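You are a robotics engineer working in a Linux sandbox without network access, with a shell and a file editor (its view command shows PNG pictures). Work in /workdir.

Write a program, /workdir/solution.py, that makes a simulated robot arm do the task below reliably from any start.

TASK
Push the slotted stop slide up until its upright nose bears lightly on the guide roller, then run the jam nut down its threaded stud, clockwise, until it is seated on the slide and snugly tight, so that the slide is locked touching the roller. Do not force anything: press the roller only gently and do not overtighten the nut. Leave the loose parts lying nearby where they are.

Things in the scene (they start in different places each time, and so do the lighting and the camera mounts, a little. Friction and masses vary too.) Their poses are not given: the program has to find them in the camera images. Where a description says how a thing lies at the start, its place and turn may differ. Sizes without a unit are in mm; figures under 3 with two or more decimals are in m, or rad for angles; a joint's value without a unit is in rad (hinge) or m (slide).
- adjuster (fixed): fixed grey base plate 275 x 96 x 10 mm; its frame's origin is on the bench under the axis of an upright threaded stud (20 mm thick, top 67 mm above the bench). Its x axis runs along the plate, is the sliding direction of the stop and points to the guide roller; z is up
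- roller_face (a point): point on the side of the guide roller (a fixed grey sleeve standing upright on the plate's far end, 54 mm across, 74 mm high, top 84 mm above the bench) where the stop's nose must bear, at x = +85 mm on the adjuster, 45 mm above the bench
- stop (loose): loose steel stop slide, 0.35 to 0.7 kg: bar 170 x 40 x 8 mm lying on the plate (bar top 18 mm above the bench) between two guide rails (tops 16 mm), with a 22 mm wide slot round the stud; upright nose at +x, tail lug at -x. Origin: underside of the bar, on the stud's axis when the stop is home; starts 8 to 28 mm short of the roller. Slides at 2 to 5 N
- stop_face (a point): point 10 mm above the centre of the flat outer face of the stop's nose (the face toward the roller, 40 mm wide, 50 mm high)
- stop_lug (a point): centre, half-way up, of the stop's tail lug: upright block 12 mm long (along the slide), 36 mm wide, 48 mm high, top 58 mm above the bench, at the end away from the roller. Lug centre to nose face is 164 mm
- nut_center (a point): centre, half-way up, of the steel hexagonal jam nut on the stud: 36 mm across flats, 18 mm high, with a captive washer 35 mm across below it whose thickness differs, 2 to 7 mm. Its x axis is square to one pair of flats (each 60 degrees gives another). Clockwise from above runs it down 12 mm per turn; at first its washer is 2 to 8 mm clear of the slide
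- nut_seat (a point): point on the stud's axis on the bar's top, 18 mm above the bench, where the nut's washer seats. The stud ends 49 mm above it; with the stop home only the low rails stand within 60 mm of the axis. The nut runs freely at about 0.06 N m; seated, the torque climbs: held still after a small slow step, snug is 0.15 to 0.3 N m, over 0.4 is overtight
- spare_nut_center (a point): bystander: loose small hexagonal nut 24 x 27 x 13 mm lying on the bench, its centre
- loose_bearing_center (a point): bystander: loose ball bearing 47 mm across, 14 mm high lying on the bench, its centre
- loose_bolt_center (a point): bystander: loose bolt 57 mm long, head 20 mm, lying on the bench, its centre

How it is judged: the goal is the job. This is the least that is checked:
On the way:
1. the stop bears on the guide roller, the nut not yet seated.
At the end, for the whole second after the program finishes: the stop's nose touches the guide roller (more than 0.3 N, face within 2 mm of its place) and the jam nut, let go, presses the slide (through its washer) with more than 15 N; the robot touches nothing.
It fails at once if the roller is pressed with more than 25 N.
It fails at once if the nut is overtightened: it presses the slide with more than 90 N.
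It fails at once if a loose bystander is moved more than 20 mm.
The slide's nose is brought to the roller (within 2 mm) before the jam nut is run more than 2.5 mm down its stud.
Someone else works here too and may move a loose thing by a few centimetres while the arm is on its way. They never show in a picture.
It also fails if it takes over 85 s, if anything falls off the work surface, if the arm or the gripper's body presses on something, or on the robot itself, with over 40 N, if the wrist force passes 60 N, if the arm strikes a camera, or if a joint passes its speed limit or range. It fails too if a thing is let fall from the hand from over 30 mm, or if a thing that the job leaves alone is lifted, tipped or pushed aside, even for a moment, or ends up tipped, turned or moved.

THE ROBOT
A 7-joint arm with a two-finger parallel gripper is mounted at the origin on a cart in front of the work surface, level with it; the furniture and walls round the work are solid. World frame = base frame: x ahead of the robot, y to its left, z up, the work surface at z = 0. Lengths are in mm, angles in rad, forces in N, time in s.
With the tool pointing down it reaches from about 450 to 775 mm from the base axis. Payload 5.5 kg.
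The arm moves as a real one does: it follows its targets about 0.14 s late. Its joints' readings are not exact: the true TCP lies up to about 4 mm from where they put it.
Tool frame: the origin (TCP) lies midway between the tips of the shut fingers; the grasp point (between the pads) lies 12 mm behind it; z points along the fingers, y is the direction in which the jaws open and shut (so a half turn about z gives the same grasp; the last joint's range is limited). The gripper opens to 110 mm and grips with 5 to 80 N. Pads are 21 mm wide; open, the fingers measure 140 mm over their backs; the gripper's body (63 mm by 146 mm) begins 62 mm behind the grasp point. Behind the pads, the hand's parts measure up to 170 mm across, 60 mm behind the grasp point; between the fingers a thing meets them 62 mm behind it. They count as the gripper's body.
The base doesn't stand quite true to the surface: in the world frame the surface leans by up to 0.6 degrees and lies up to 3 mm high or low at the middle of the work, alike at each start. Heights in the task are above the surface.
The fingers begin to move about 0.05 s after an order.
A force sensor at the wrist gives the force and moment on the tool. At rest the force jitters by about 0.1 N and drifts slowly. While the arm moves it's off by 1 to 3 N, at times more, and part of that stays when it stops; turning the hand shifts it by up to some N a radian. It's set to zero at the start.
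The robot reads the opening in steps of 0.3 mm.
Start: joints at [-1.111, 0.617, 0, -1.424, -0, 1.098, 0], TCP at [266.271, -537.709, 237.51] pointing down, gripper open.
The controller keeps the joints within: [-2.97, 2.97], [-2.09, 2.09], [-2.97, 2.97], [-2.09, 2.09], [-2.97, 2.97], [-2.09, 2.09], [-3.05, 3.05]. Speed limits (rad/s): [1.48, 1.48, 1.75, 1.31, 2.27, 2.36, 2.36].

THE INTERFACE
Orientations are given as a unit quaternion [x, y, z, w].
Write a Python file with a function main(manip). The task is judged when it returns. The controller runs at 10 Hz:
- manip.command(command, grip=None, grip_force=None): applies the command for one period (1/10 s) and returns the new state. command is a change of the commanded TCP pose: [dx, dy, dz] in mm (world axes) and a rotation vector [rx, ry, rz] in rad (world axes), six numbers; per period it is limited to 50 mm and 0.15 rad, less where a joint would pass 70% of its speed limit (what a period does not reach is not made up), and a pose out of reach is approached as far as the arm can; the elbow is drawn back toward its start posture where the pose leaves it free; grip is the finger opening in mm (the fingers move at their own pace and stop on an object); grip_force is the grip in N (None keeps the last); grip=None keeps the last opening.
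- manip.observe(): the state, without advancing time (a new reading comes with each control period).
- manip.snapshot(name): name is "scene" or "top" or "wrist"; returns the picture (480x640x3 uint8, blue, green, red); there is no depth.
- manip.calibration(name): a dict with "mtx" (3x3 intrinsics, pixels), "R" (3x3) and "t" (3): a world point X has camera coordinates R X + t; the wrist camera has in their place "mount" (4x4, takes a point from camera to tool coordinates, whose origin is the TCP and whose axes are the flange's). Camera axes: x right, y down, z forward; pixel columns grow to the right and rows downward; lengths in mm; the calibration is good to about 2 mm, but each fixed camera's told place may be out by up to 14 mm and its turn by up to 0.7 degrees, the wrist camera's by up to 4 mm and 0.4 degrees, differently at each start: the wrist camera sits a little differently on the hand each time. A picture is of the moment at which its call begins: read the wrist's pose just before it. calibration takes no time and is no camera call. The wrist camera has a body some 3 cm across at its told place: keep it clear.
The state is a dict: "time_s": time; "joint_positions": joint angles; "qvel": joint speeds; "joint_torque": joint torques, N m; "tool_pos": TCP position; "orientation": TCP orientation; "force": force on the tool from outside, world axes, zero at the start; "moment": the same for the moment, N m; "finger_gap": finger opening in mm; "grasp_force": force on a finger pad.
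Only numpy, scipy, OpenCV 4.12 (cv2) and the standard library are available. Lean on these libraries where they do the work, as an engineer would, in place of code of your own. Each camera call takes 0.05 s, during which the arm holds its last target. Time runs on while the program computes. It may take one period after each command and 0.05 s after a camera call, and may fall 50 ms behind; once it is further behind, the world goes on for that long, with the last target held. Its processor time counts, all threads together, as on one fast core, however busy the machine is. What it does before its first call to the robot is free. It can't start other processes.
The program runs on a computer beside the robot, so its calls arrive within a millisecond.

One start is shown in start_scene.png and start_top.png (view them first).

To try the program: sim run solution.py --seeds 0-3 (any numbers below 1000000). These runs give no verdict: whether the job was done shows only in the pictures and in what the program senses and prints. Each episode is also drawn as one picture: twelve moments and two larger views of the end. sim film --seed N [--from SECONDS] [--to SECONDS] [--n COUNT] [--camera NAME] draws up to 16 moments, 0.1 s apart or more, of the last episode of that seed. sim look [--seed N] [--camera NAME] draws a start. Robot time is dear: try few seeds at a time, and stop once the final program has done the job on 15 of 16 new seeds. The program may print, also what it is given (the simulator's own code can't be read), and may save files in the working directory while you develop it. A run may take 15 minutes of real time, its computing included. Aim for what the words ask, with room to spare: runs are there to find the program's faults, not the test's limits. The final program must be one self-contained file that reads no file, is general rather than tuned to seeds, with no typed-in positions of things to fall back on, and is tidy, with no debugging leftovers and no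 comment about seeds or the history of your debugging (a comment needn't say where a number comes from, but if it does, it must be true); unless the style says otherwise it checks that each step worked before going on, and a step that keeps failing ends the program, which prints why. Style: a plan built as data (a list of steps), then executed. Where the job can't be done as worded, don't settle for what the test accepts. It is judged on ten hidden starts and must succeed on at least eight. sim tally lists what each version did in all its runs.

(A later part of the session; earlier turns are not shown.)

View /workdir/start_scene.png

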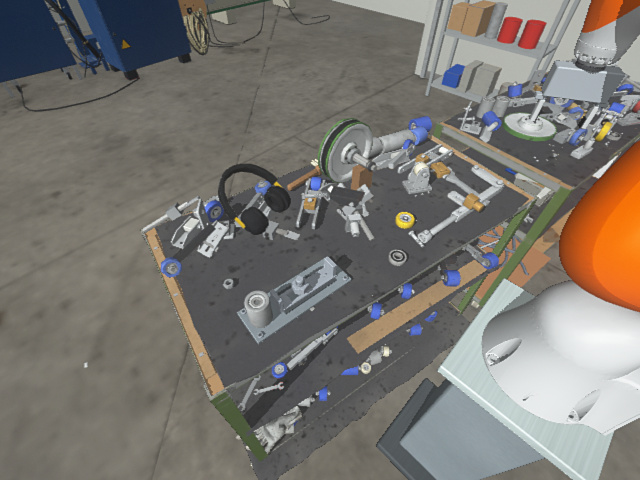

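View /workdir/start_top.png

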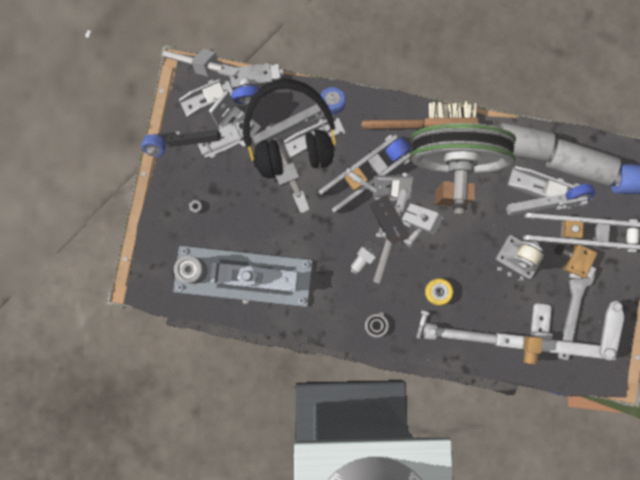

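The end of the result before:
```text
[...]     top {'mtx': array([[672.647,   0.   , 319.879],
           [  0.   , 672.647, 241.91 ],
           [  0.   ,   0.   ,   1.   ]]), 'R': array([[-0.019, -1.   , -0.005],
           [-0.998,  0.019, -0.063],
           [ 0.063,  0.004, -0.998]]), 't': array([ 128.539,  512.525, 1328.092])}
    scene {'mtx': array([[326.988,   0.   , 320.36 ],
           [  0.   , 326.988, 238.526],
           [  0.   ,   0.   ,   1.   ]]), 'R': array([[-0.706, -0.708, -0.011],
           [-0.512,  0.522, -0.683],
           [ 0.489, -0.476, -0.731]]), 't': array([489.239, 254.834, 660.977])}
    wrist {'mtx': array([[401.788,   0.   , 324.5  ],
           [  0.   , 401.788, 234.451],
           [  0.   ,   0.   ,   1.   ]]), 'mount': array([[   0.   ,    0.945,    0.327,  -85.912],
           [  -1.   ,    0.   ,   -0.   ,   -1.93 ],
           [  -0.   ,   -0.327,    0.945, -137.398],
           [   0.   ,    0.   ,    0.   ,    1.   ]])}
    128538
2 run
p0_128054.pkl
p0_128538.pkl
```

```bash
cd /workdir; cat > t0.py <<'E'
import numpy as np, cv2, pickle,glob
out=[]
for f in sorted(glob.glob('d/p0*')):
    d=pickle.load(open(f,'rb')); im,c=d['top']
    P=c['mtx']@np.c_[c['R'],c['t']]
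    s=.5
    A=np.array([[0,-s,700],[-s,0,500],[0,0,10],[0,0,1]])
    out.append(cv2.warpPerspective(im,P@A,(900,600),flags=cv2.WARP_INVERSE_MAP|cv2.INTER_CUBIC))
cv2.imwrite('m.png',np.hstack(out))
E
python3 t0.py
```

View /workdir/m.png

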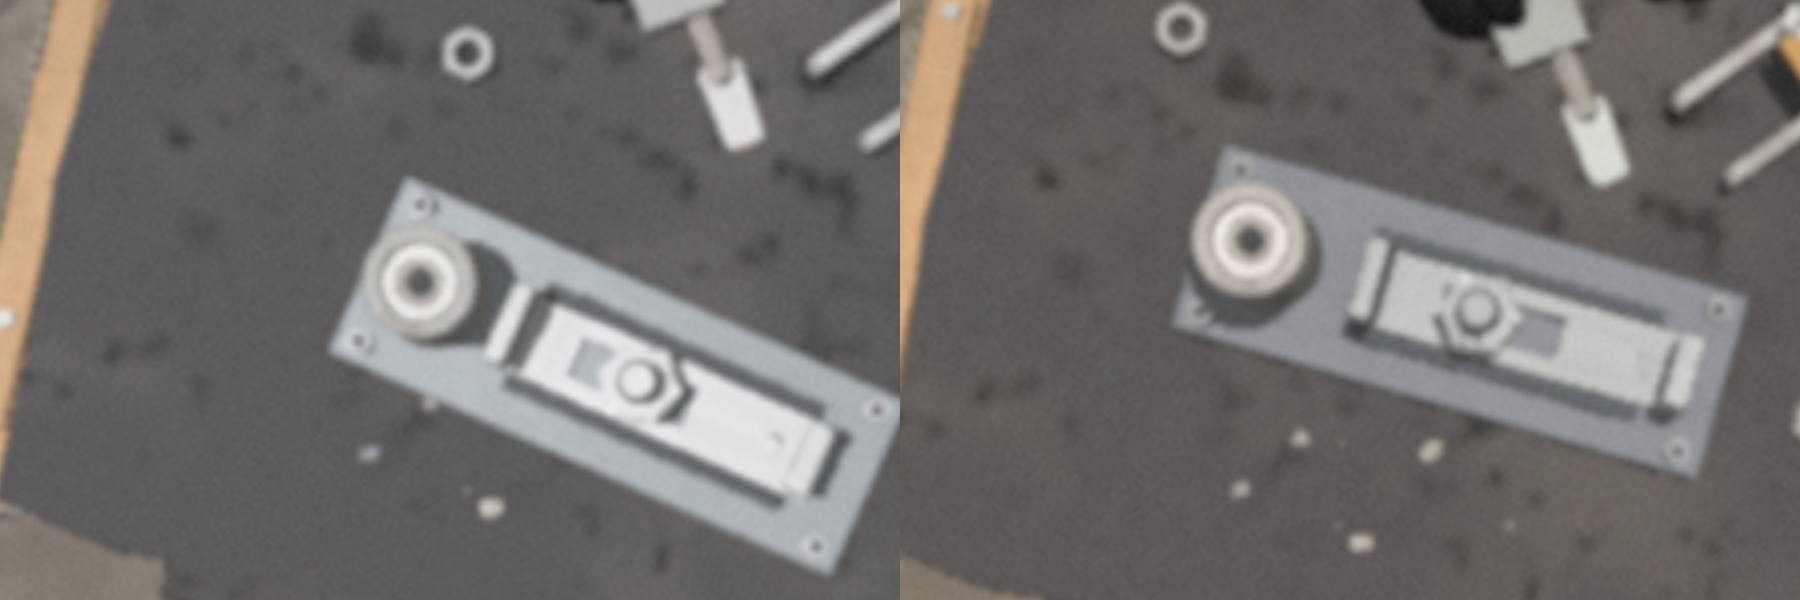

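```bash
cd /workdir; cat > lib0.py <<'E'
import numpy as np, cv2, pickle, time
from scipy.spatial.transform import Rotation as Rot
cv2.setNumThreads(1)
def rot2(a): return np.array([[np.cos(a),-np.sin(a)],[np.sin(a),np.cos(a)]])
def coarse(im,c):
    P=c['mtx']@np.c_[c['R'],c['t']]
    g=cv2.GaussianBlur(im.min(2).astype(np.float32),(0,0),1.0)
    s=5.; x0,y0=200,-750
    A=np.array([[s,0,x0],[0,s,y0],[0,0,10],[0,0,1]])
    M=cv2.warpPerspective(np.log(g+10),P@A,(160,300),flags=cv2.WARP_INVERSE_MAP|cv2.INTER_LINEAR,borderMode=cv2.BORDER_REPLICATE)
    n=35
    G=np.stack(np.meshgrid(np.arange(-n,n+1)*s,np.arange(-n,n+1)*s),-1)
    res=[]
    for a in np.radians(np.arange(0,180,4)):
        u,v=np.abs(G@rot2(a)).transpose(2,0,1)
        box=lambda l,w: np.clip((l-u)/s+.5,0,1)*np.clip((w-v)/s+.5,0,1)
        T=(box(137.5,48)+.5*box(85,20)).astype(np.float32)
        r=cv2.matchTemplate(M,T,cv2.TM_CCOEFF_NORMED,mask=(box(155,70)>.5).astype(np.uint8))
        r=np.nan_to_num(r,nan=0,posinf=0,neginf=0)
        _,v,_,l=cv2.minMaxLoc(r); res.append((v,a,(np.array(l)+n)*s+[x0,y0]))
    v,a,p=max(res,key=lambda r:r[0])
    return v,a,p
E
cat > p1.py <<'E'
class Arm:
    def __init__(s,m):
        s.m=m; s.s=m.observe(); s.p=s.s['tool_pos'].copy(); s.R=Rot.from_quat(s.s['orientation'])
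        x=s.R.apply([1,0,0]); s.yaw=np.arctan2(x[1],x[0]); s.log=[]
    def step(s,p,yaw,**k):
        R=Rot.from_euler('xz',[np.pi,yaw])
        s.s=s.m.command(np.r_[p-s.p,(R*s.R.inv()).as_rotvec()],**k); s.p=np.array(p,float); s.R=R; s.yaw=yaw
        s.log.append((s.p,yaw,s.s))
    def move(s,p,yaw,v=200,w=1.3):
        p0,y0=s.p,s.yaw; p=np.array(p,float)
        n=int(max(4,np.ceil(15*max(np.linalg.norm(p-p0)/v,abs(yaw-y0)/w))))
        for i in range(1,n+1):
            t=i/n;t=t*t*(3-2*t); s.step(p0+(p-p0)*t,y0+(yaw-y0)*t)
    def hold(s,n,**k):
        for i in range(n): s.step(s.p,s.yaw,**k)
def main(m):
    np.set_printoptions(precision=3,suppress=True)
    d={'top':(m.snapshot('top'),m.calibration('top')),'cal':m.calibration('wrist'),'v':[]}
    v,a,p=coarse(*d['top']); print(v,a,p,m.observe()['time_s'])
    p=p-7.5*rot2(a)[:,0]; d['c']=(p,a)
    A=Arm(m)
    r0,a0,z0,y0=np.hypot(*A.p[:2]),np.arctan2(A.p[1],A.p[0]),A.p[2],A.yaw
    r1,a1=np.hypot(*p),np.arctan2(p[1],p[0]); y1=a+np.pi/2
    for i in range(1,31):
        t=i/30;t=t*t*(3-2*t); r=r0+(r1-r0)*t; b=a0+(a1-a0)*t
        A.step(np.array([r*np.cos(b),r*np.sin(b),z0]),y0+(y1-y0)*t)
    for z,y in ((115,y1),(115,y1-np.pi/2),(115,y1-np.pi)):
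        A.move([*p,z],y); A.hold(5)
        s=m.observe(); d['v'].append((s,m.snapshot('wrist')))
        print(s['time_s'],s['tool_pos']-A.p,(Rot.from_quat(s['orientation'])*A.R.inv()).as_rotvec(),s['joint_positions'],s['force'],s['moment'])
    d['log']=A.log
    pickle.dump(d,open(f'd/p1_{int(abs(d["top"][1]["t"][0])*1000)}.pkl','wb'))
E
cat lib0.py p1.py > r.py; python3 -c "
from lib0 import *
import glob
for f in glob.glob('d/p0*'):
    d=pickle.load(open(f,'rb'));t=time.time();print(coarse(*d['top']),time.time()-t)
for i in range(1,7): print(coarse(cv2.imread(f'pics/look_{i}.png'),d['top'][1]))
"
```

```text
(0.8406833410263062, np.float64(1.2566370614359172), array([545., 220.])) 0.3210585117340088
(0.8382121324539185, np.float64(1.117010721276371), array([510., 190.])) 0.33192968368530273
(0.826685905456543, np.float64(1.3264502315156905), array([585., 225.]))
(0.6824983954429626, np.float64(1.2566370614359172), array([535., 280.]))
(0.8236998915672302, np.float64(1.53588974175501), array([525., 340.]))
(0.7915129065513611, np.float64(1.6755160819145565), array([490., 315.]))
(0.875715434551239, np.float64(1.6057029118347832), array([545., 215.]))
(0.781315803527832, np.float64(1.3962634015954636), array([530., 355.]))
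```

```bash
cd /workdir; sim run r.py --seeds 0-2; python3 -c "
import cv2,numpy as np,pickle,glob
cv2.imwrite('m.png',np.vstack([np.hstack([v[1] for v in pickle.load(open(f,'rb'))['v']]) for f in sorted(glob.glob('d/p1*'))]))"
```

View /workdir/m.png

```text
seed 0: ran (11.02 s, 0.23 s of it while the program computed)
  peaks (forces smoothed over 0.04 s; joint_speed as a share of its limit): {'wrist_N': 1.22, 'joint_speed': 0.7}
  printed:
    0.8382121324539185 1.117010721276371 [510. 190.] 0.275
    4.775 [-0.015  0.018 -0.007] [0. 0. 0.] [ 0.27   0.678  0.104 -1.704 -0.094  0.765  0.874] [-0.987 -0.132  0.096] [ 0.013  0.018 -0.005]
    7.225 [-0.007  0.005 -0.014] [ 0. -0.  0.] [ 0.497  0.685 -0.204 -1.704  0.185  0.771  2.229] [ 0.756 -0.468  0.127] [-0.019 -0.027 -0.001]
    9.675 [-2.506 -2.354 -3.225] [0.    0.012 0.099] [ 1.114  1.147 -1.245 -1.705  1.161  1.23   3.051] [ 0.349 -2.546 -0.065] [-0.083 -0.042 -0.024]
seed 1: ran (11.08 s, 0.28 s of it while the program computed)
  peaks (forces smoothed over 0.04 s; joint_speed as a share of its limit): {'wrist_N': 1.3, 'joint_speed': 0.7}
  printed:
    0.8406833410263062 1.2566370614359172 [545. 220.] 0.3333
    4.8333 [-0.043 -0.01  -0.007] [-0.  0. -0.] [ 0.303  0.753  0.104 -1.556 -0.096  0.837  0.757] [0.368 0.682 0.165] [ 0.014 -0.004 -0.003]
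    7.2833 [-0.026 -0.036  0.006] [-0.  0. -0.] [ 0.508  0.76  -0.196 -1.556  0.181  0.843  2.129] [-0.332 -0.088  0.081] [ 0.014 -0.001 -0.002]
    9.7333 [-2.021 -2.306 -2.947] [-0.001  0.01   0.081] [ 1.051  1.134 -1.161 -1.557  1.091  1.217  3.051] [-1.336  0.87   0.132] [ 0.02  -0.015 -0.003]
seed 2: ran (10.97 s, 0.17 s of it while the program computed)
  peaks (forces smoothed over 0.04 s; joint_speed as a share of its limit): {'wrist_N': 1.39, 'joint_speed': 0.7}
  printed:
    0.6832598447799683 1.1868238913561442 [525. 270.] 0.225
    4.725 [ 0.003 -0.016  0.021] [-0. -0.  0.] [ 0.397  0.756  0.102 -1.55  -0.094  0.84   0.918] [0.253 0.18  0.387] [-0.005 -0.022 -0.004]
    7.175 [ 0.007 -0.005  0.018] [-0.  0.  0.] [ 0.601  0.763 -0.197 -1.55   0.181  0.847  2.291] [-0.044 -0.123  0.183] [-0.002 -0.006 -0.001]
    9.625 [-3.819 -5.858 -6.529] [-0.001  0.022  0.175] [ 1.187  1.291 -1.344 -1.551  1.27   1.379  3.051] [-0.739 -0.27   0.165] [ 0.012 -0.041 -0.01 ]
seed 0 drawn, picture: /workdir/pics/film_5_0.png
seed 1 drawn, picture: /workdir/pics/film_5_1.png
seed 2 drawn, picture: /workdir/pics/film_5_2.png
3 run
```

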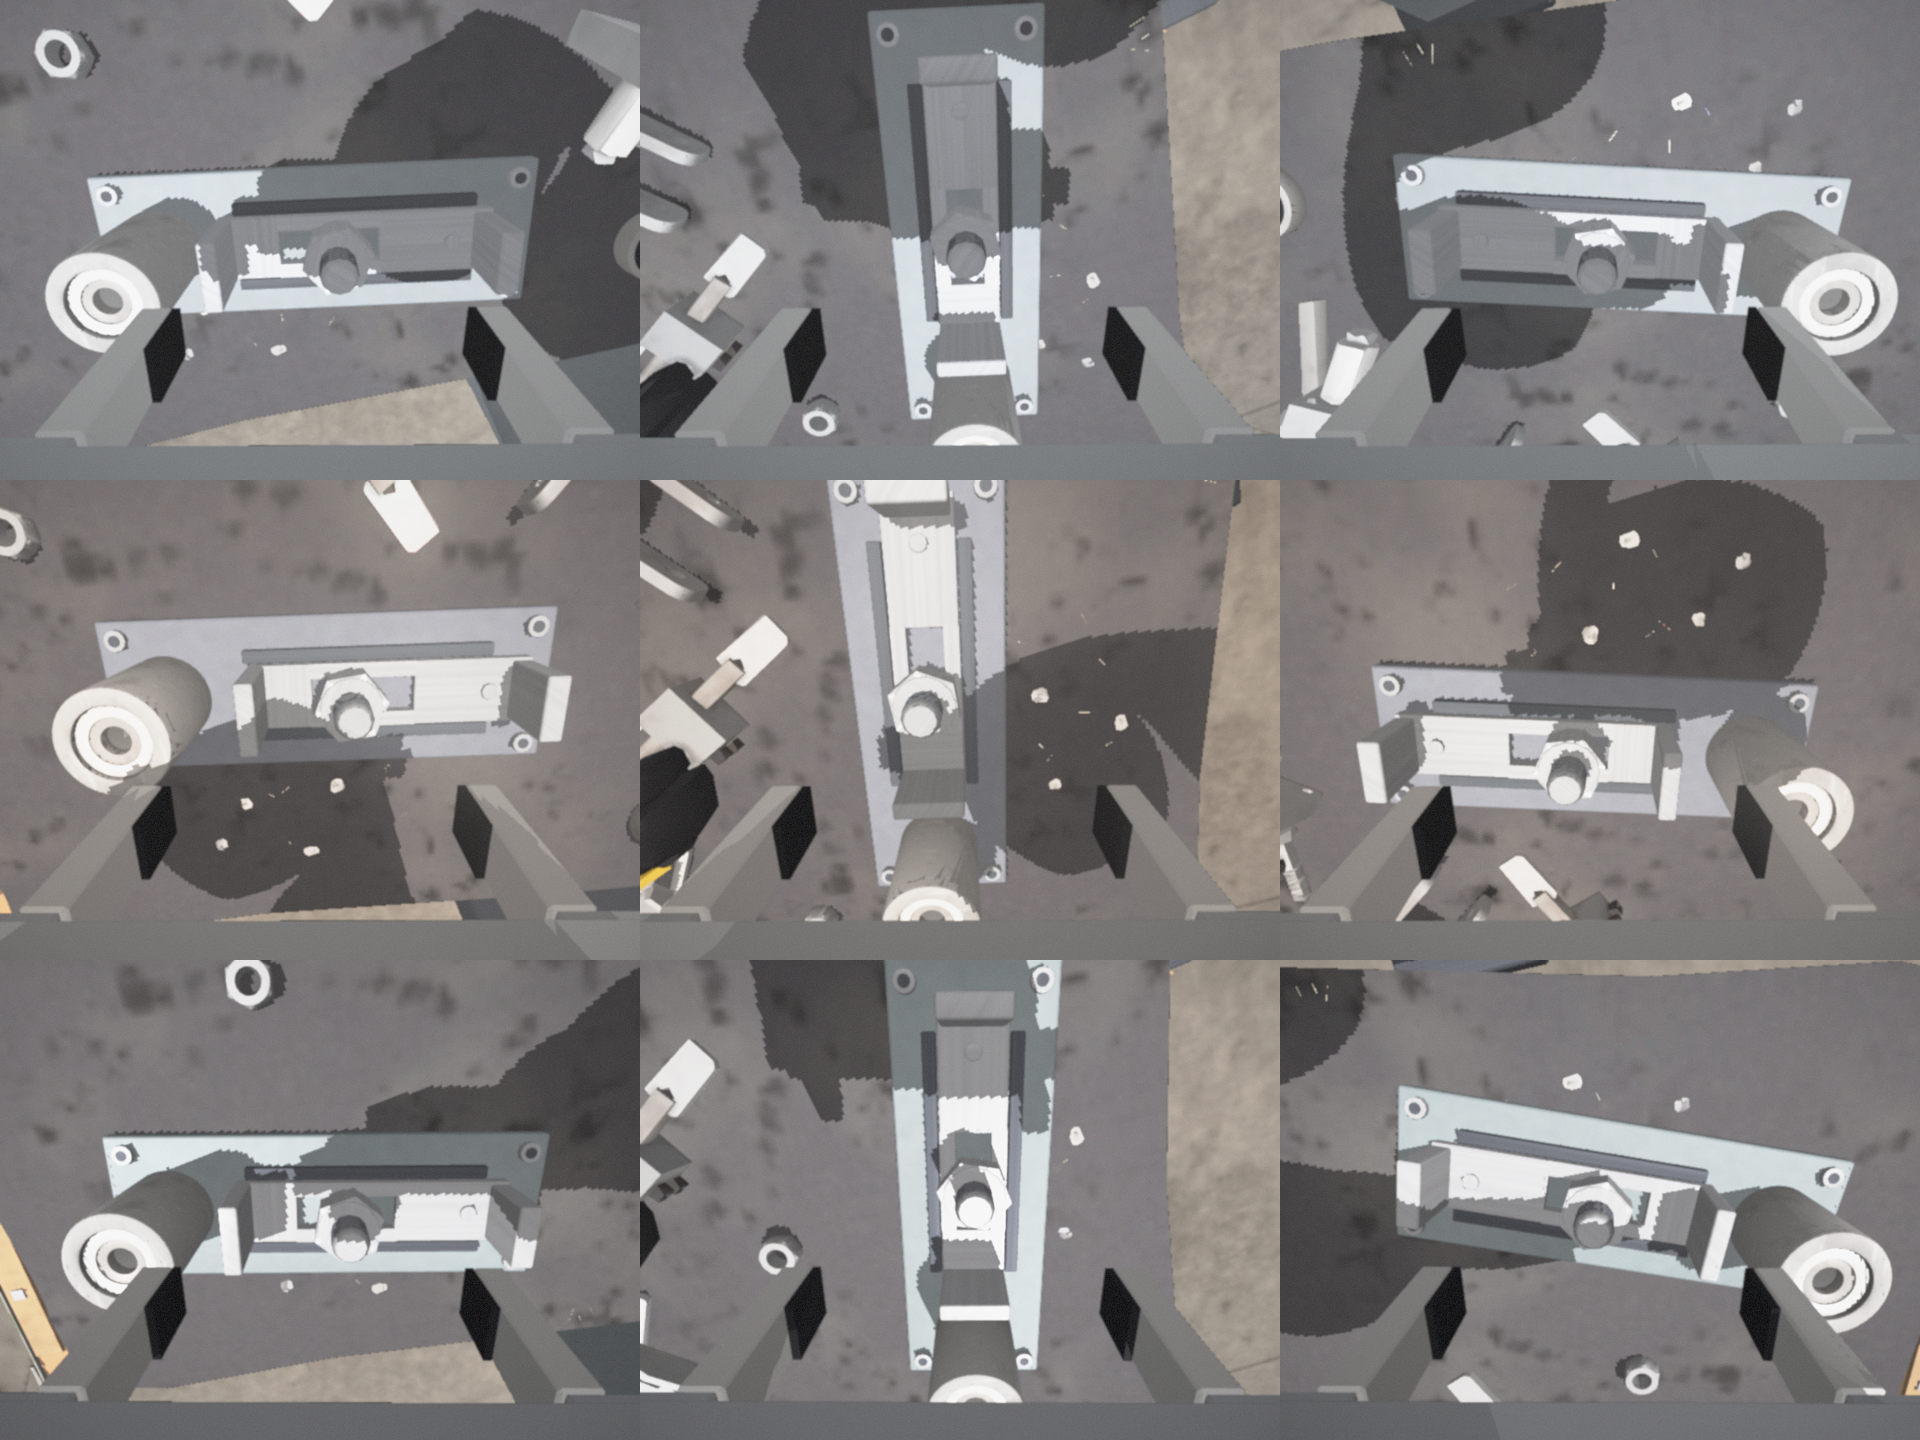

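```bash
cd /workdir; cat > t1.py <<'E'
from lib0 import *
import glob
from scipy.optimize import least_squares
np.set_printoptions(precision=2,suppress=True)
F=sorted(glob.glob('d/p1*'))
# hand-picked pixels: screws (+x,-y),(−x,−y),(−x,+y),(+x,+y), roller top, stud top, plate corners
obs=[{0:{'a':(106.5,195.5),'b':(520.5,178),'r':(107.5,300),'s':(339.5,274),'A':(87.5,178),'B':(538,158)},
1:{'b':(887.5,34),'c':(1026,28),'a':(923.5,410.5),'d':(1024.5,407),'s':(965.5,258.5),'B':(867,11),'C':(1044,4),'A':(912,418.5),'D':(1037,414)},
2:{'c':(1411.5,175),'d':(1831.5,197),'r':(1833.5,301.5),'s':(1596,273),'C':(1394,155),'D':(1851,180)}},
{0:{'a':(114,641.5),'b':(539,626),'c':(522.5,743),'r':(116.5,738.5),'s':(352,719),'A':(95,623),'B':(557,607)},
1:{'b':(845,490),'c':(985.5,486),'s':(921,717)},
2:{'c':(1389.5,685.5),'d':(1799.5,703),'s':(1564.5,786),'C':(1372,666),'D':(1818,685)}}]
D=[pickle.load(open(f,'rb')) for f in F]
def proj(d,k,q,X):
    s=d['v'][k][0];M=d['cal']['mount']
    W=Rot.from_euler('z',q[3]).apply(X)+q[:3]
    T=Rot.from_quat(s['orientation']).inv().apply(W-s['tool_pos'])
    C=Rot.from_rotvec(q[7:10]).apply((T-M[:3,3]-q[4:7])@M[:3,:3])
    u=C@d['cal']['mtx'].T
    return u[...,:2]/u[...,2:]
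def res(z):
    g=z[20:]; r=[]
    pts={'a':(g[0],-g[2],g[3]),'d':(g[0],g[2],g[3]),'b':(g[1],-g[2],g[3]),'c':(g[1],g[2],g[3]),'r':(112,0,g[5]),'s':(0,0,67),'A':(g[4],-48,10),'D':(g[4],48,10),'B':(g[4]-275,-48,10),'C':(g[4]-275,48,10)}
    for i,o in enumerate(obs):
        q=z[10*i:10*i+10]
        for k in o:
            for n,u in o[k].items(): r+=list(proj(D[i],k,q,np.array(pts[n],float))-np.array(u)+[640*k,480*i])
        r+=list(q[4:7]/3)+list(q[7:]/.005)
    return r
z=np.r_[[*D[0]['c'][0],0,D[0]['c'][1]],np.zeros(6),[*D[1]['c'][0],0,D[1]['c'][1]],np.zeros(6),135,-120,38,14,145,84]
r=least_squares(res,z);print(r.x,np.std(r.fun))
rows=[]
for z in (16,60):
  for i,k in ((1,0),(1,2),(0,2)):
    G=np.stack(np.meshgrid(np.arange(-140,160,.3125),np.arange(55,-55,-.3125),[z]),-1)[:,:,0]
    u=proj(D[i],k,r.x[10*i:],G.reshape(-1,3)).reshape(*G.shape[:2],2).astype(np.float32)
    im=cv2.remap(D[i]['v'][k][1],u,None,cv2.INTER_CUBIC)
    for x in range(-140,160,10):
        c=int((x+140)*3.2); cv2.line(im,(c,0),(c,8),(0,255,255))
        if x%20==0: cv2.putText(im,str(x),(c-8,20),0,.35,(0,255,255))
    rows.append(im)
cv2.imwrite('m.png',np.hstack([np.vstack(rows[:3]),np.vstack(rows[3:])]))
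E
python3 t1.py
```

View /workdir/m.png

```text
[ 502.08  176.86   -3.18    1.16    1.55    1.63    0.02   -0.01    0.
   -0.    553.8   189.64   -3.96    1.29    1.12   -2.59    0.14   -0.01
    0.      0.    138.26 -111.56   37.01   17.26  151.01   82.56] 0.9878399366378198
```

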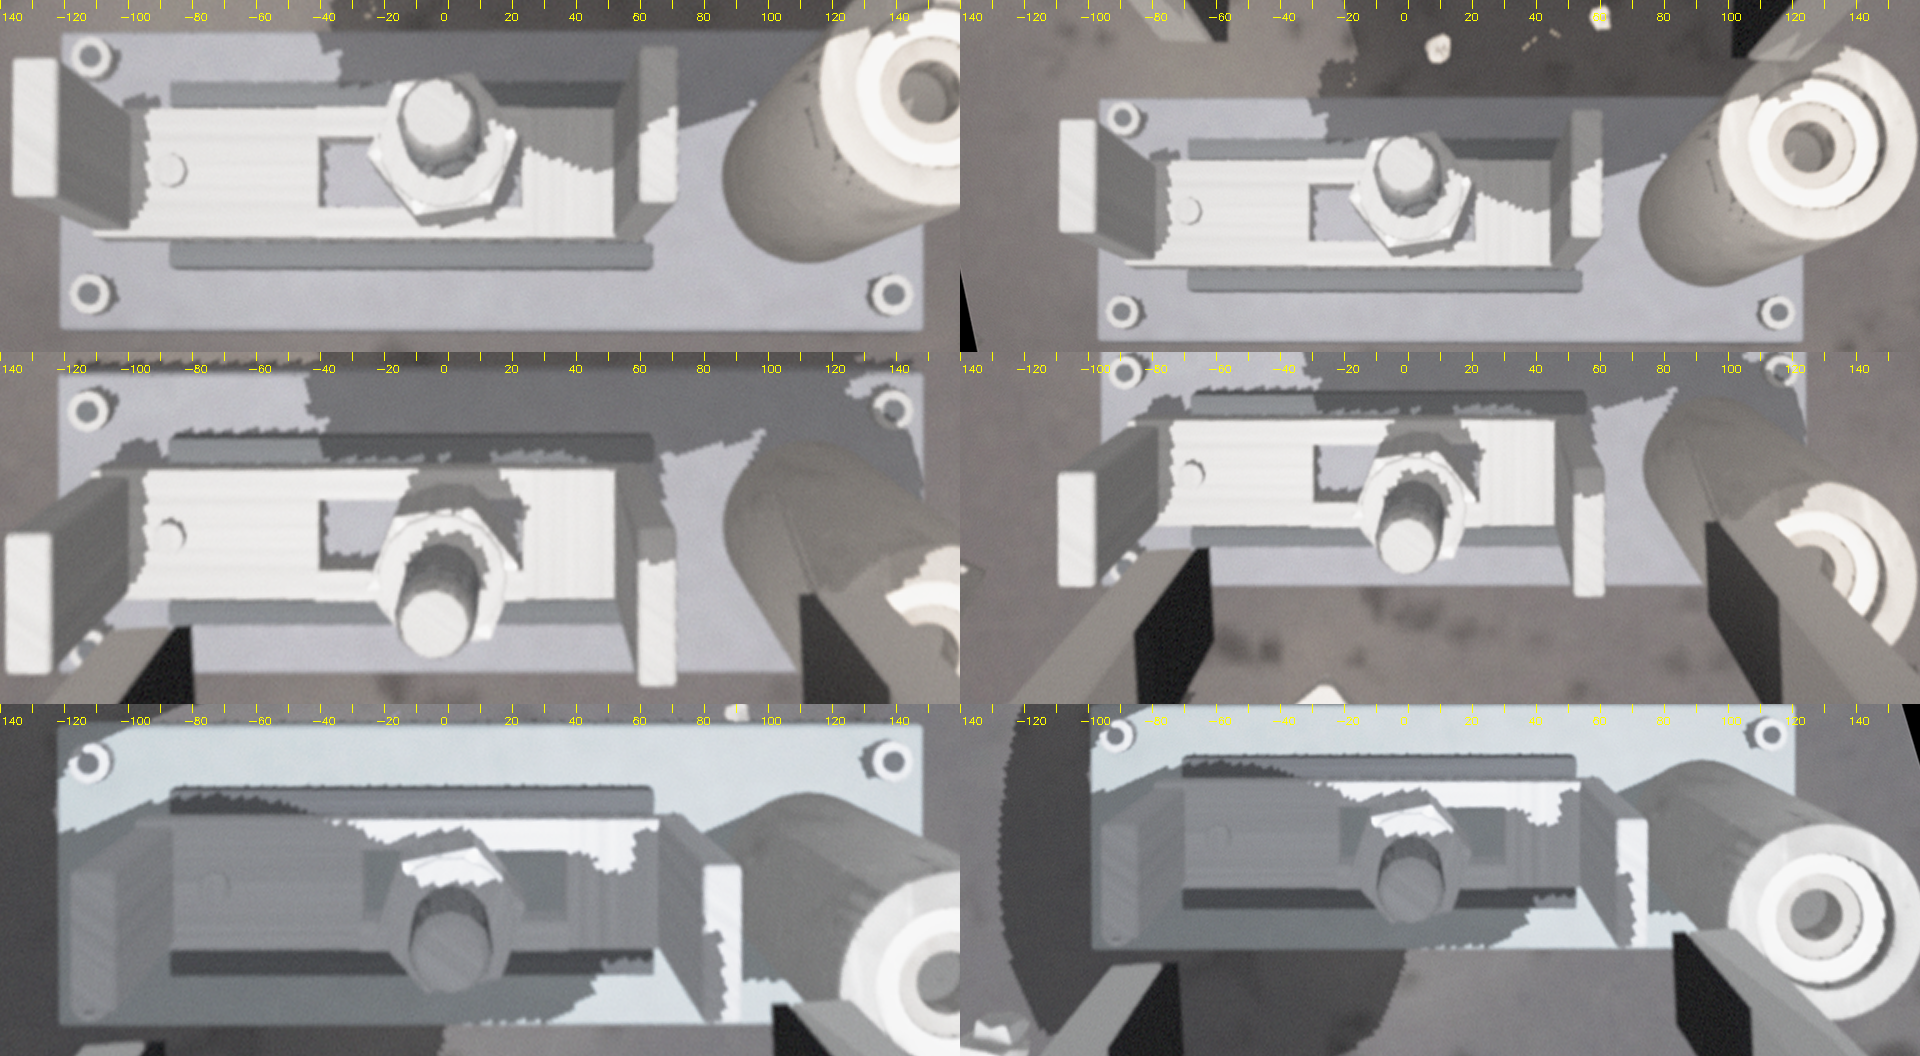

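```bash
cd /workdir; cat > a_vision.py <<'E'
"""Push the stop slide up to the guide roller, then lock it with the jam nut.

The job is the list PLAN at the end of this file. Units are mm, rad, N and N m.
"Local" means the adjuster's frame: origin on the bench under the stud, x toward the roller.
"""
from dataclasses import dataclass
from typing import Callable

import cv2
import numpy as np
from scipy.ndimage import map_coordinates
from scipy.optimize import least_squares
from scipy.spatial.transform import Rotation

cv2.setNumThreads(1)

# Geometry, local. The stop's figures are for the stop at home. Those not in the
# task's description (plate ends, screws, rails, slot, rings) were measured in pictures.
PLATE_X, PLATE_HALF_WIDTH, PLATE_TOP = (-124.0, 151.0), 48.0, 10.0
SCREW_X, SCREW_Y, SCREW_TOP, SCREW_RADII = (-111.5, 138.5), 37.0, 17.0, (3.5, 6.3)
RAIL_X, RAIL_OUTER_Y, RAIL_TOP = (-86.5, 64.0), 29.0, 16.0
ROLLER_X, ROLLER_RADIUS, ROLLER_RING_RADIUS, ROLLER_TOP = 112.0, 27.0, 17.0, 84.0
STUD_RADIUS, STUD_TOP = 10.0, 67.0
BAR_HALF_LENGTH, BAR_HALF_WIDTH, BAR_TOP = 85.0, 20.0, 18.0
SLOT_X, SLOT_HALF_WIDTH = (-16.0, 48.0), 11.0
NOSE_X, NOSE_TOP = (76.0, 85.0), 60.0
LUG_X, LUG_HALF_WIDTH, LUG_TOP = (-85.0, -73.0), 18.0, 58.0
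NUT_FLATS, NUT_HEIGHT, NUT_LEAD = 36.0, 18.0, 12.0 / (2 * np.pi)
SIXTH = np.pi / 3


class StepFailed(Exception):
    """A step's own check shows that it did not work."""


def require(condition, reason):
    if not condition:
        raise StepFailed(reason)


# ---------------------------------------------------------------- geometry

def pose(position, rotation):
    matrix = np.eye(4)
    matrix[:3, :3], matrix[:3, 3] = rotation.as_matrix(), position
    return matrix


def flat_pose(position, yaw=0.0):
    return pose(position, Rotation.from_euler("z", yaw))


def transform(matrix, points):
    return np.asarray(points) @ matrix[:3, :3].T + matrix[:3, 3]


def heading(matrix):
    return np.arctan2(matrix[1, 0], matrix[0, 0])


def nearest_angle(angle, period, near):
    """The value angle + k * period that lies closest to near."""
    return angle + period * np.round((near - angle) / period)


def project(camera, points):
    image = transform(camera, points)
    return image[..., :2] / image[..., 2:]


# ---------------------------------------------------------------- edge models
# A model is an array of rows [point, unit tangent] sampled along a part's edges.

def line(start, end, spacing=3.0):
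    start, span = np.array(start, float), np.subtract(end, start)
    length = np.linalg.norm(span)
    count = max(2, round(length / spacing))
    points = start + np.outer((np.arange(count) + 0.5) / count, span)
    return np.hstack([points, np.tile(span / length, (count, 1))])


def circle(x, y, z, radius, count):
    angle = np.linspace(0, 2 * np.pi, count, endpoint=False)
    cos, sin, zero = np.cos(angle), np.sin(angle), np.zeros(count)
    return np.column_stack([x + radius * cos, y + radius * sin, z + zero, -sin, cos, zero])


def cross_line(x, half_width, z, spacing=2.0):
    return line((x, -half_width, z), (x, half_width, z), spacing)


def adjuster_edges():
    edges = [cross_line(x, PLATE_HALF_WIDTH, PLATE_TOP, 4.0) for x in PLATE_X]
    for side in (-1, 1):
        edges.append(line(*[(x, side * PLATE_HALF_WIDTH, PLATE_TOP) for x in PLATE_X], 6.0))
        edges.append(line(*[(x, side * RAIL_OUTER_Y, RAIL_TOP) for x in RAIL_X], 10.0))
        edges += [circle(x, side * SCREW_Y, SCREW_TOP, radius, 10)
                  for x in SCREW_X for radius in SCREW_RADII]
    edges.append(circle(ROLLER_X, 0, ROLLER_TOP, ROLLER_RADIUS, 40))
    edges.append(circle(0, 0, STUD_TOP, STUD_RADIUS, 20))
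    return np.vstack(edges)


def stop_edges():
    """The stop's edges that lie across the sliding direction."""
    edges = [cross_line(x, SLOT_HALF_WIDTH, BAR_TOP) for x in SLOT_X]
    edges += [cross_line(x, BAR_HALF_WIDTH, NOSE_TOP) for x in NOSE_X]
    edges += [cross_line(x, LUG_HALF_WIDTH, LUG_TOP) for x in LUG_X]
    edges += [cross_line(x, LUG_HALF_WIDTH, BAR_TOP) for x in (LUG_X[1], NOSE_X[0])]
    return np.vstack(edges)


def nut_edges():
    """The outline of the nut's top face, at z = 0, with one pair of flats square to x."""
    angle = (np.arange(7) + 0.5) * SIXTH
    corners = NUT_FLATS / np.sqrt(3) * np.column_stack([np.cos(angle), np.sin(angle), 0 * angle])
    return np.vstack([line(a, b, 2.0) for a, b in zip(corners, corners[1:])])


# ---------------------------------------------------------------- vision

def find_plate(picture, calibration):
    """Match a bright plate on a dark bench in a fixed camera's picture, at every turn.

    Returns the correlation, the plate's centre and its long axis (up to a half turn).
    """
    cell, corner, size, half = 5.0, np.array([200.0, -800.0]), (160, 320), 35
    camera = calibration["mtx"] @ np.column_stack([calibration["R"], calibration["t"]])
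    plane = np.array([[cell, 0, corner[0]], [0, cell, corner[1]], [0, 0, PLATE_TOP], [0, 0, 1]])
    grey = np.log(cv2.GaussianBlur(picture.min(axis=2).astype(np.float32), (0, 0), 1.0) + 10)
    bench = cv2.warpPerspective(grey, camera @ plane, size, borderMode=cv2.BORDER_REPLICATE,
                                flags=cv2.WARP_INVERSE_MAP | cv2.INTER_LINEAR)
    y, x = cell * np.mgrid[-half:half + 1, -half:half + 1]

    def box(yaw, half_length, half_width):
        along = half_length - np.abs(x * np.cos(yaw) + y * np.sin(yaw))
        across = half_width - np.abs(y * np.cos(yaw) - x * np.sin(yaw))
        return np.clip(np.minimum(along, across) / cell + 0.5, 0, 1).astype(np.float32)

    matches, length = [], np.ptp(PLATE_X) / 2
    for yaw in np.radians(np.arange(0, 180, 3)):
        template = (box(yaw, length, PLATE_HALF_WIDTH)
                    + 0.5 * box(yaw, BAR_HALF_LENGTH, BAR_HALF_WIDTH))
        mask = (box(yaw, length + 20, PLATE_HALF_WIDTH + 20) > 0.5).astype(np.uint8)
        scores = cv2.matchTemplate(bench, template, cv2.TM_CCOEFF_NORMED, mask=mask)
        _, score, _, place = cv2.minMaxLoc(np.where(np.abs(scores) < 1, scores, 0))
        matches.append((score, corner + cell * (np.array(place) + half), yaw))
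    return max(matches, key=lambda match: match[0])


def sample(image, pixels):
    return map_coordinates(image, [pixels[..., 1], pixels[..., 0]], order=1)


class View:
    """A wrist picture, taken with the hand wide open, as gradients of log brightness."""

    HAND_BOXES = (((-14, 14), (51, 78), (-74, 4)), ((-14, 14), (-78, -51), (-74, 4)),
                  ((-36, 36), (-90, 90), (-80, -70)))

    def __init__(self, picture, tool_pose, calibration):
        self.tool_pose, self.intrinsics = tool_pose, calibration["mtx"]
        clear = np.ones(picture.shape[:2], np.float32)
        camera = self.intrinsics @ np.linalg.inv(calibration["mount"])[:3]
        for box in self.HAND_BOXES:
            corners = np.array(np.meshgrid(*box)).reshape(3, -1).T
            cv2.fillConvexPoly(clear, cv2.convexHull(project(camera, corners).astype(np.int32)), 0)
        grey = cv2.GaussianBlur(picture.astype(np.float32).mean(axis=2), (0, 0), 0.8)
        scale = clear / (cv2.blur(grey, (9, 9)) + 20) / 8
        self.gx = cv2.Sobel(grey, cv2.CV_32F, 1, 0) * scale
        self.gy = cv2.Sobel(grey, cv2.CV_32F, 0, 1) * scale

    def camera(self, mount, frame):
        """The 3 x 4 matrix that takes points of a frame to pixels."""
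        return self.intrinsics @ (np.linalg.inv(self.tool_pose @ mount) @ frame)[:3]

    def directions(self, blur):
        """Edge direction as a doubled angle, saturated so that shadows don't outweigh faint edges."""
        power = self.gx ** 2 + self.gy ** 2 + 0.012 ** 2
        return [cv2.GaussianBlur(channel / power, (0, 0), blur)
                for channel in (self.gx ** 2 - self.gy ** 2, 2 * self.gx * self.gy)]

    def nearest_edges(self, pixels, normals, reach):
        """The best edge within reach pixels along each normal, and whether it is a real one."""
        offsets = np.arange(-reach, reach + 0.01, 0.25)
        spots = pixels[:, None] + offsets[:, None] * normals[:, None]
        gx, gy = sample(self.gx, spots), sample(self.gy, spots)
        nx, ny = normals[:, :1], normals[:, 1:]
        strength = np.abs(gx * nx + gy * ny) - np.abs(gx * ny - gy * nx)
        best = strength.argmax(axis=1)
        real = (strength.max(axis=1) > 0.008) & (best > 0) & (best < len(offsets) - 1)
        return pixels + offsets[best, None] * normals, real


def project_edges(camera, edges):
    """Pixels and unit image normals of model edges."""
    pixels = project(camera, edges[..., :3])
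    along = project(camera, edges[..., :3] + 0.1 * edges[..., 3:]) - pixels
    return pixels, along[..., ::-1] * [1, -1] / np.linalg.norm(along, axis=-1, keepdims=True)


def placed(edges, shifts, yaw=0.0):
    """Copies of a model, turned about z and moved by each shift."""
    turn = Rotation.from_euler("z", yaw)
    turned = np.hstack([turn.apply(edges[:, :3]), turn.apply(edges[:, 3:])])
    return turned + np.pad(shifts, ((0, 0), (0, 3)))[:, None]


def edge_scores(views, mount, frame, candidates, blur):
    """How well each candidate model lies on the views' edges: 0 is chance, 1 is perfect."""
    total = 0.0
    for view in views:
        pixels, normals = project_edges(view.camera(mount, frame), candidates)
        nx, ny = normals[..., 0], normals[..., 1]
        cos, sin = (sample(channel, pixels) for channel in view.directions(blur))
        total += (cos * (nx ** 2 - ny ** 2) + sin * 2 * nx * ny).mean(axis=-1)
    return total / len(views)


def best_placement(views, mount, frame, edges, shifts, yaws, blur):
    """The score, shift and turn of the best of all the given placements of a model."""
    candidates = np.array([placed(edges, shifts, yaw) for yaw in yaws])
    scores = edge_scores(views, mount, frame, candidates, blur)
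    turn, shift = np.unravel_index(scores.argmax(), scores.shape)
    return scores.max(), shifts[shift], yaws[turn]


def search_adjuster(views, mount, centre, axis):
    """The adjuster's frame to a few mm, searched round the plate's rough place, both ways round."""
    middle = np.array([np.mean(PLATE_X), 0, 0])
    edges = placed(adjuster_edges()[::3], [-middle])[0]
    frame = flat_pose([*centre, 0], axis)
    shifts = np.mgrid[-30:31:3, -30:31:3, 0:1].reshape(3, -1).T
    yaws = np.add.outer([0, np.pi], np.radians([-4, -2, 0, 2, 4])).ravel()
    _, shift, yaw = best_placement(views, mount, frame, edges, shifts, yaws, blur=4.0)
    return frame @ flat_pose(shift, yaw) @ flat_pose(-middle)


def refine_adjuster(views, mount, frame):
    """Fit the adjuster's frame and the camera's true mount to views from all round the tool axis.

    Returns the frame, the mount and the share of the model that lies on edges.
    """
    edges = adjuster_edges()
    spread = np.array([30, 30, 5, 0.01, 0.01, 0.2, 3, 3, 3, 0.005, 0.005, 0.005])

    def corrected(unknowns):
        a, b, c, d = (unknowns * spread).reshape(4, 3)
        return mount @ pose(c, Rotation.from_rotvec(d)), frame @ pose(a, Rotation.from_rotvec(b))

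    def misses(unknowns, matches):
        poses = corrected(unknowns)
        return np.concatenate([((project(view.camera(*poses), points) - seen) * normals).sum(axis=1)
                               for view, points, seen, normals in matches])

    unknowns = np.zeros(12)
    for reach in (12, 8, 5, 3, 2):
        matches = []
        for view in views:
            pixels, normals = project_edges(view.camera(*corrected(unknowns)), edges)
            seen, real = view.nearest_edges(pixels, normals, reach)
            matches.append((view, edges[real, :3], seen[real], normals[real]))
        unknowns = least_squares(lambda u: np.concatenate([misses(u, matches), u]), unknowns,
                                 loss="cauchy", f_scale=reach / 3, max_nfev=15).x
    agreeing = np.sum(np.abs(misses(unknowns, matches)) < 1.0) / (len(edges) * len(views))
    mount, frame = corrected(unknowns)
    return frame, mount, agreeing


def measure_gap(views, mount, frame):
    """The match score and how far the stop's nose is short of the roller."""
    shifts = np.outer(np.arange(-4, 40, 0.2), [-1, 0, 0])
    score, shift, _ = best_placement(views, mount, frame, stop_edges(), shifts, [0.0], blur=1.0)
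    return score, -shift[0]


def measure_nut(views, mount, frame):
    """The match score, the local height of the nut's top and the local turn of its flats."""
    shifts = np.outer(np.arange(36, 54, 0.5), [0, 0, 1])
    yaws = np.radians(np.arange(0, 60, 1.5))
    score, shift, yaw = best_placement(views, mount, frame, nut_edges(), shifts, yaws, blur=0.7)
    return score, shift[2], yaw

E
cat > t2.py <<'E'
from a_vision import *
import pickle,glob,time
np.set_printoptions(precision=2,suppress=True)
rows=[]
for f in sorted(glob.glob('d/p1*')):
    d=pickle.load(open(f,'rb')); t=time.time()
    sc,c,a=find_plate(*d['top'])
    V=[View(im,pose(s['tool_pos'],Rotation.from_quat(s['orientation'])),d['cal']) for s,im in d['v']]
    t1=time.time();f0=search_adjuster(V,d['cal']['mount'],c,a);t2=time.time()
    fr,m,ag=refine_adjuster(V,d['cal']['mount'],f0);t3=time.time()
    g=measure_gap(V,m,fr);n=measure_nut(V,m,fr)
    print(sc,f0[:3,3],fr[:3,3],heading(fr),fr[:2,2]*57,m[:3,3]-d['cal']['mount'][:3,3],ag,np.array(g),np.array(n),np.diff([t,t1,t2,t3,time.time()]))
    print([np.array(measure_gap([v],m,fr)) for v in V],[np.array(measure_nut([v],m,fr)) for v in V])
    E=np.vstack([adjuster_edges(),placed(stop_edges(),[[-g[1],0,0]])[0],placed(nut_edges(),[[0,0,n[1]]],n[2])[0]])
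    r=[]
    for k in (0,2):
        im=cv2.resize(d['v'][k][1],None,fx=2,fy=2,interpolation=cv2.INTER_CUBIC)
        for u in project(V[k].camera(m,fr),E[:,:3]): cv2.circle(im,tuple(np.round(u*2+.5).astype(int)),1,(0,0,255),-1)
        r.append(im[220:740,60:1260])
    rows.append(np.hstack(r))
cv2.imwrite('m.png',np.vstack(rows))
E
python3 t2.py
```

View /workdir/m.png

```text
0.8487546443939209 [501.77 178.89   0.  ] [502.05 176.63  -1.2 ] 1.1625084204113854 [-0.08 -0.13] [ 1.32  1.6  -0.74] 0.5032258064516129 [ 0.53 11.2 ] [ 0.38 47.5   0.68] [0.63 0.37 0.09 0.07]
[array([ 0.65, 11.8 ]), array([ 0.47, 10.8 ]), array([ 0.61, 10.8 ])] [array([ 0.44, 47.5 ,  0.73]), array([ 0.33, 49.5 ,  0.68]), array([ 0.42, 46.5 ,  0.73])]
0.846299946308136 [555.79 190.71   0.  ] [553.65 189.4   -1.99] 1.2919119088482707 [-0.6   0.16] [ 1.26 -4.7  -0.59] 0.44946236559139785 [ 0.62 24.6 ] [ 0.54 46.    0.68] [0.63 0.37 0.07 0.07]
[array([ 0.82, 25.4 ]), array([ 0.59, 24.2 ]), array([ 0.74, 23.6 ])] [array([ 0.74, 45.5 ,  0.68]), array([ 0.68, 47.5 ,  0.68]), array([ 0.28, 49.  ,  0.84])]
0.6797686219215393 [512.41 253.95   0.  ] [510.53 253.32  -2.51] 1.0895410095670433 [-0.13  0.19] [-0.69 -8.67 -0.45] 0.45376344086021503 [ 0.76 15.8 ] [ 0.62 46.    0.86] [0.59 0.46 0.17 0.13]
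[array([ 0.74, 16.  ]), array([ 0.76, 15.8 ]), array([ 0.81, 15.6 ])] [array([ 0.6 , 46.5 ,  0.84]), array([ 0.57, 45.5 ,  0.89]), array([ 0.7 , 46.5 ,  0.86])]
```

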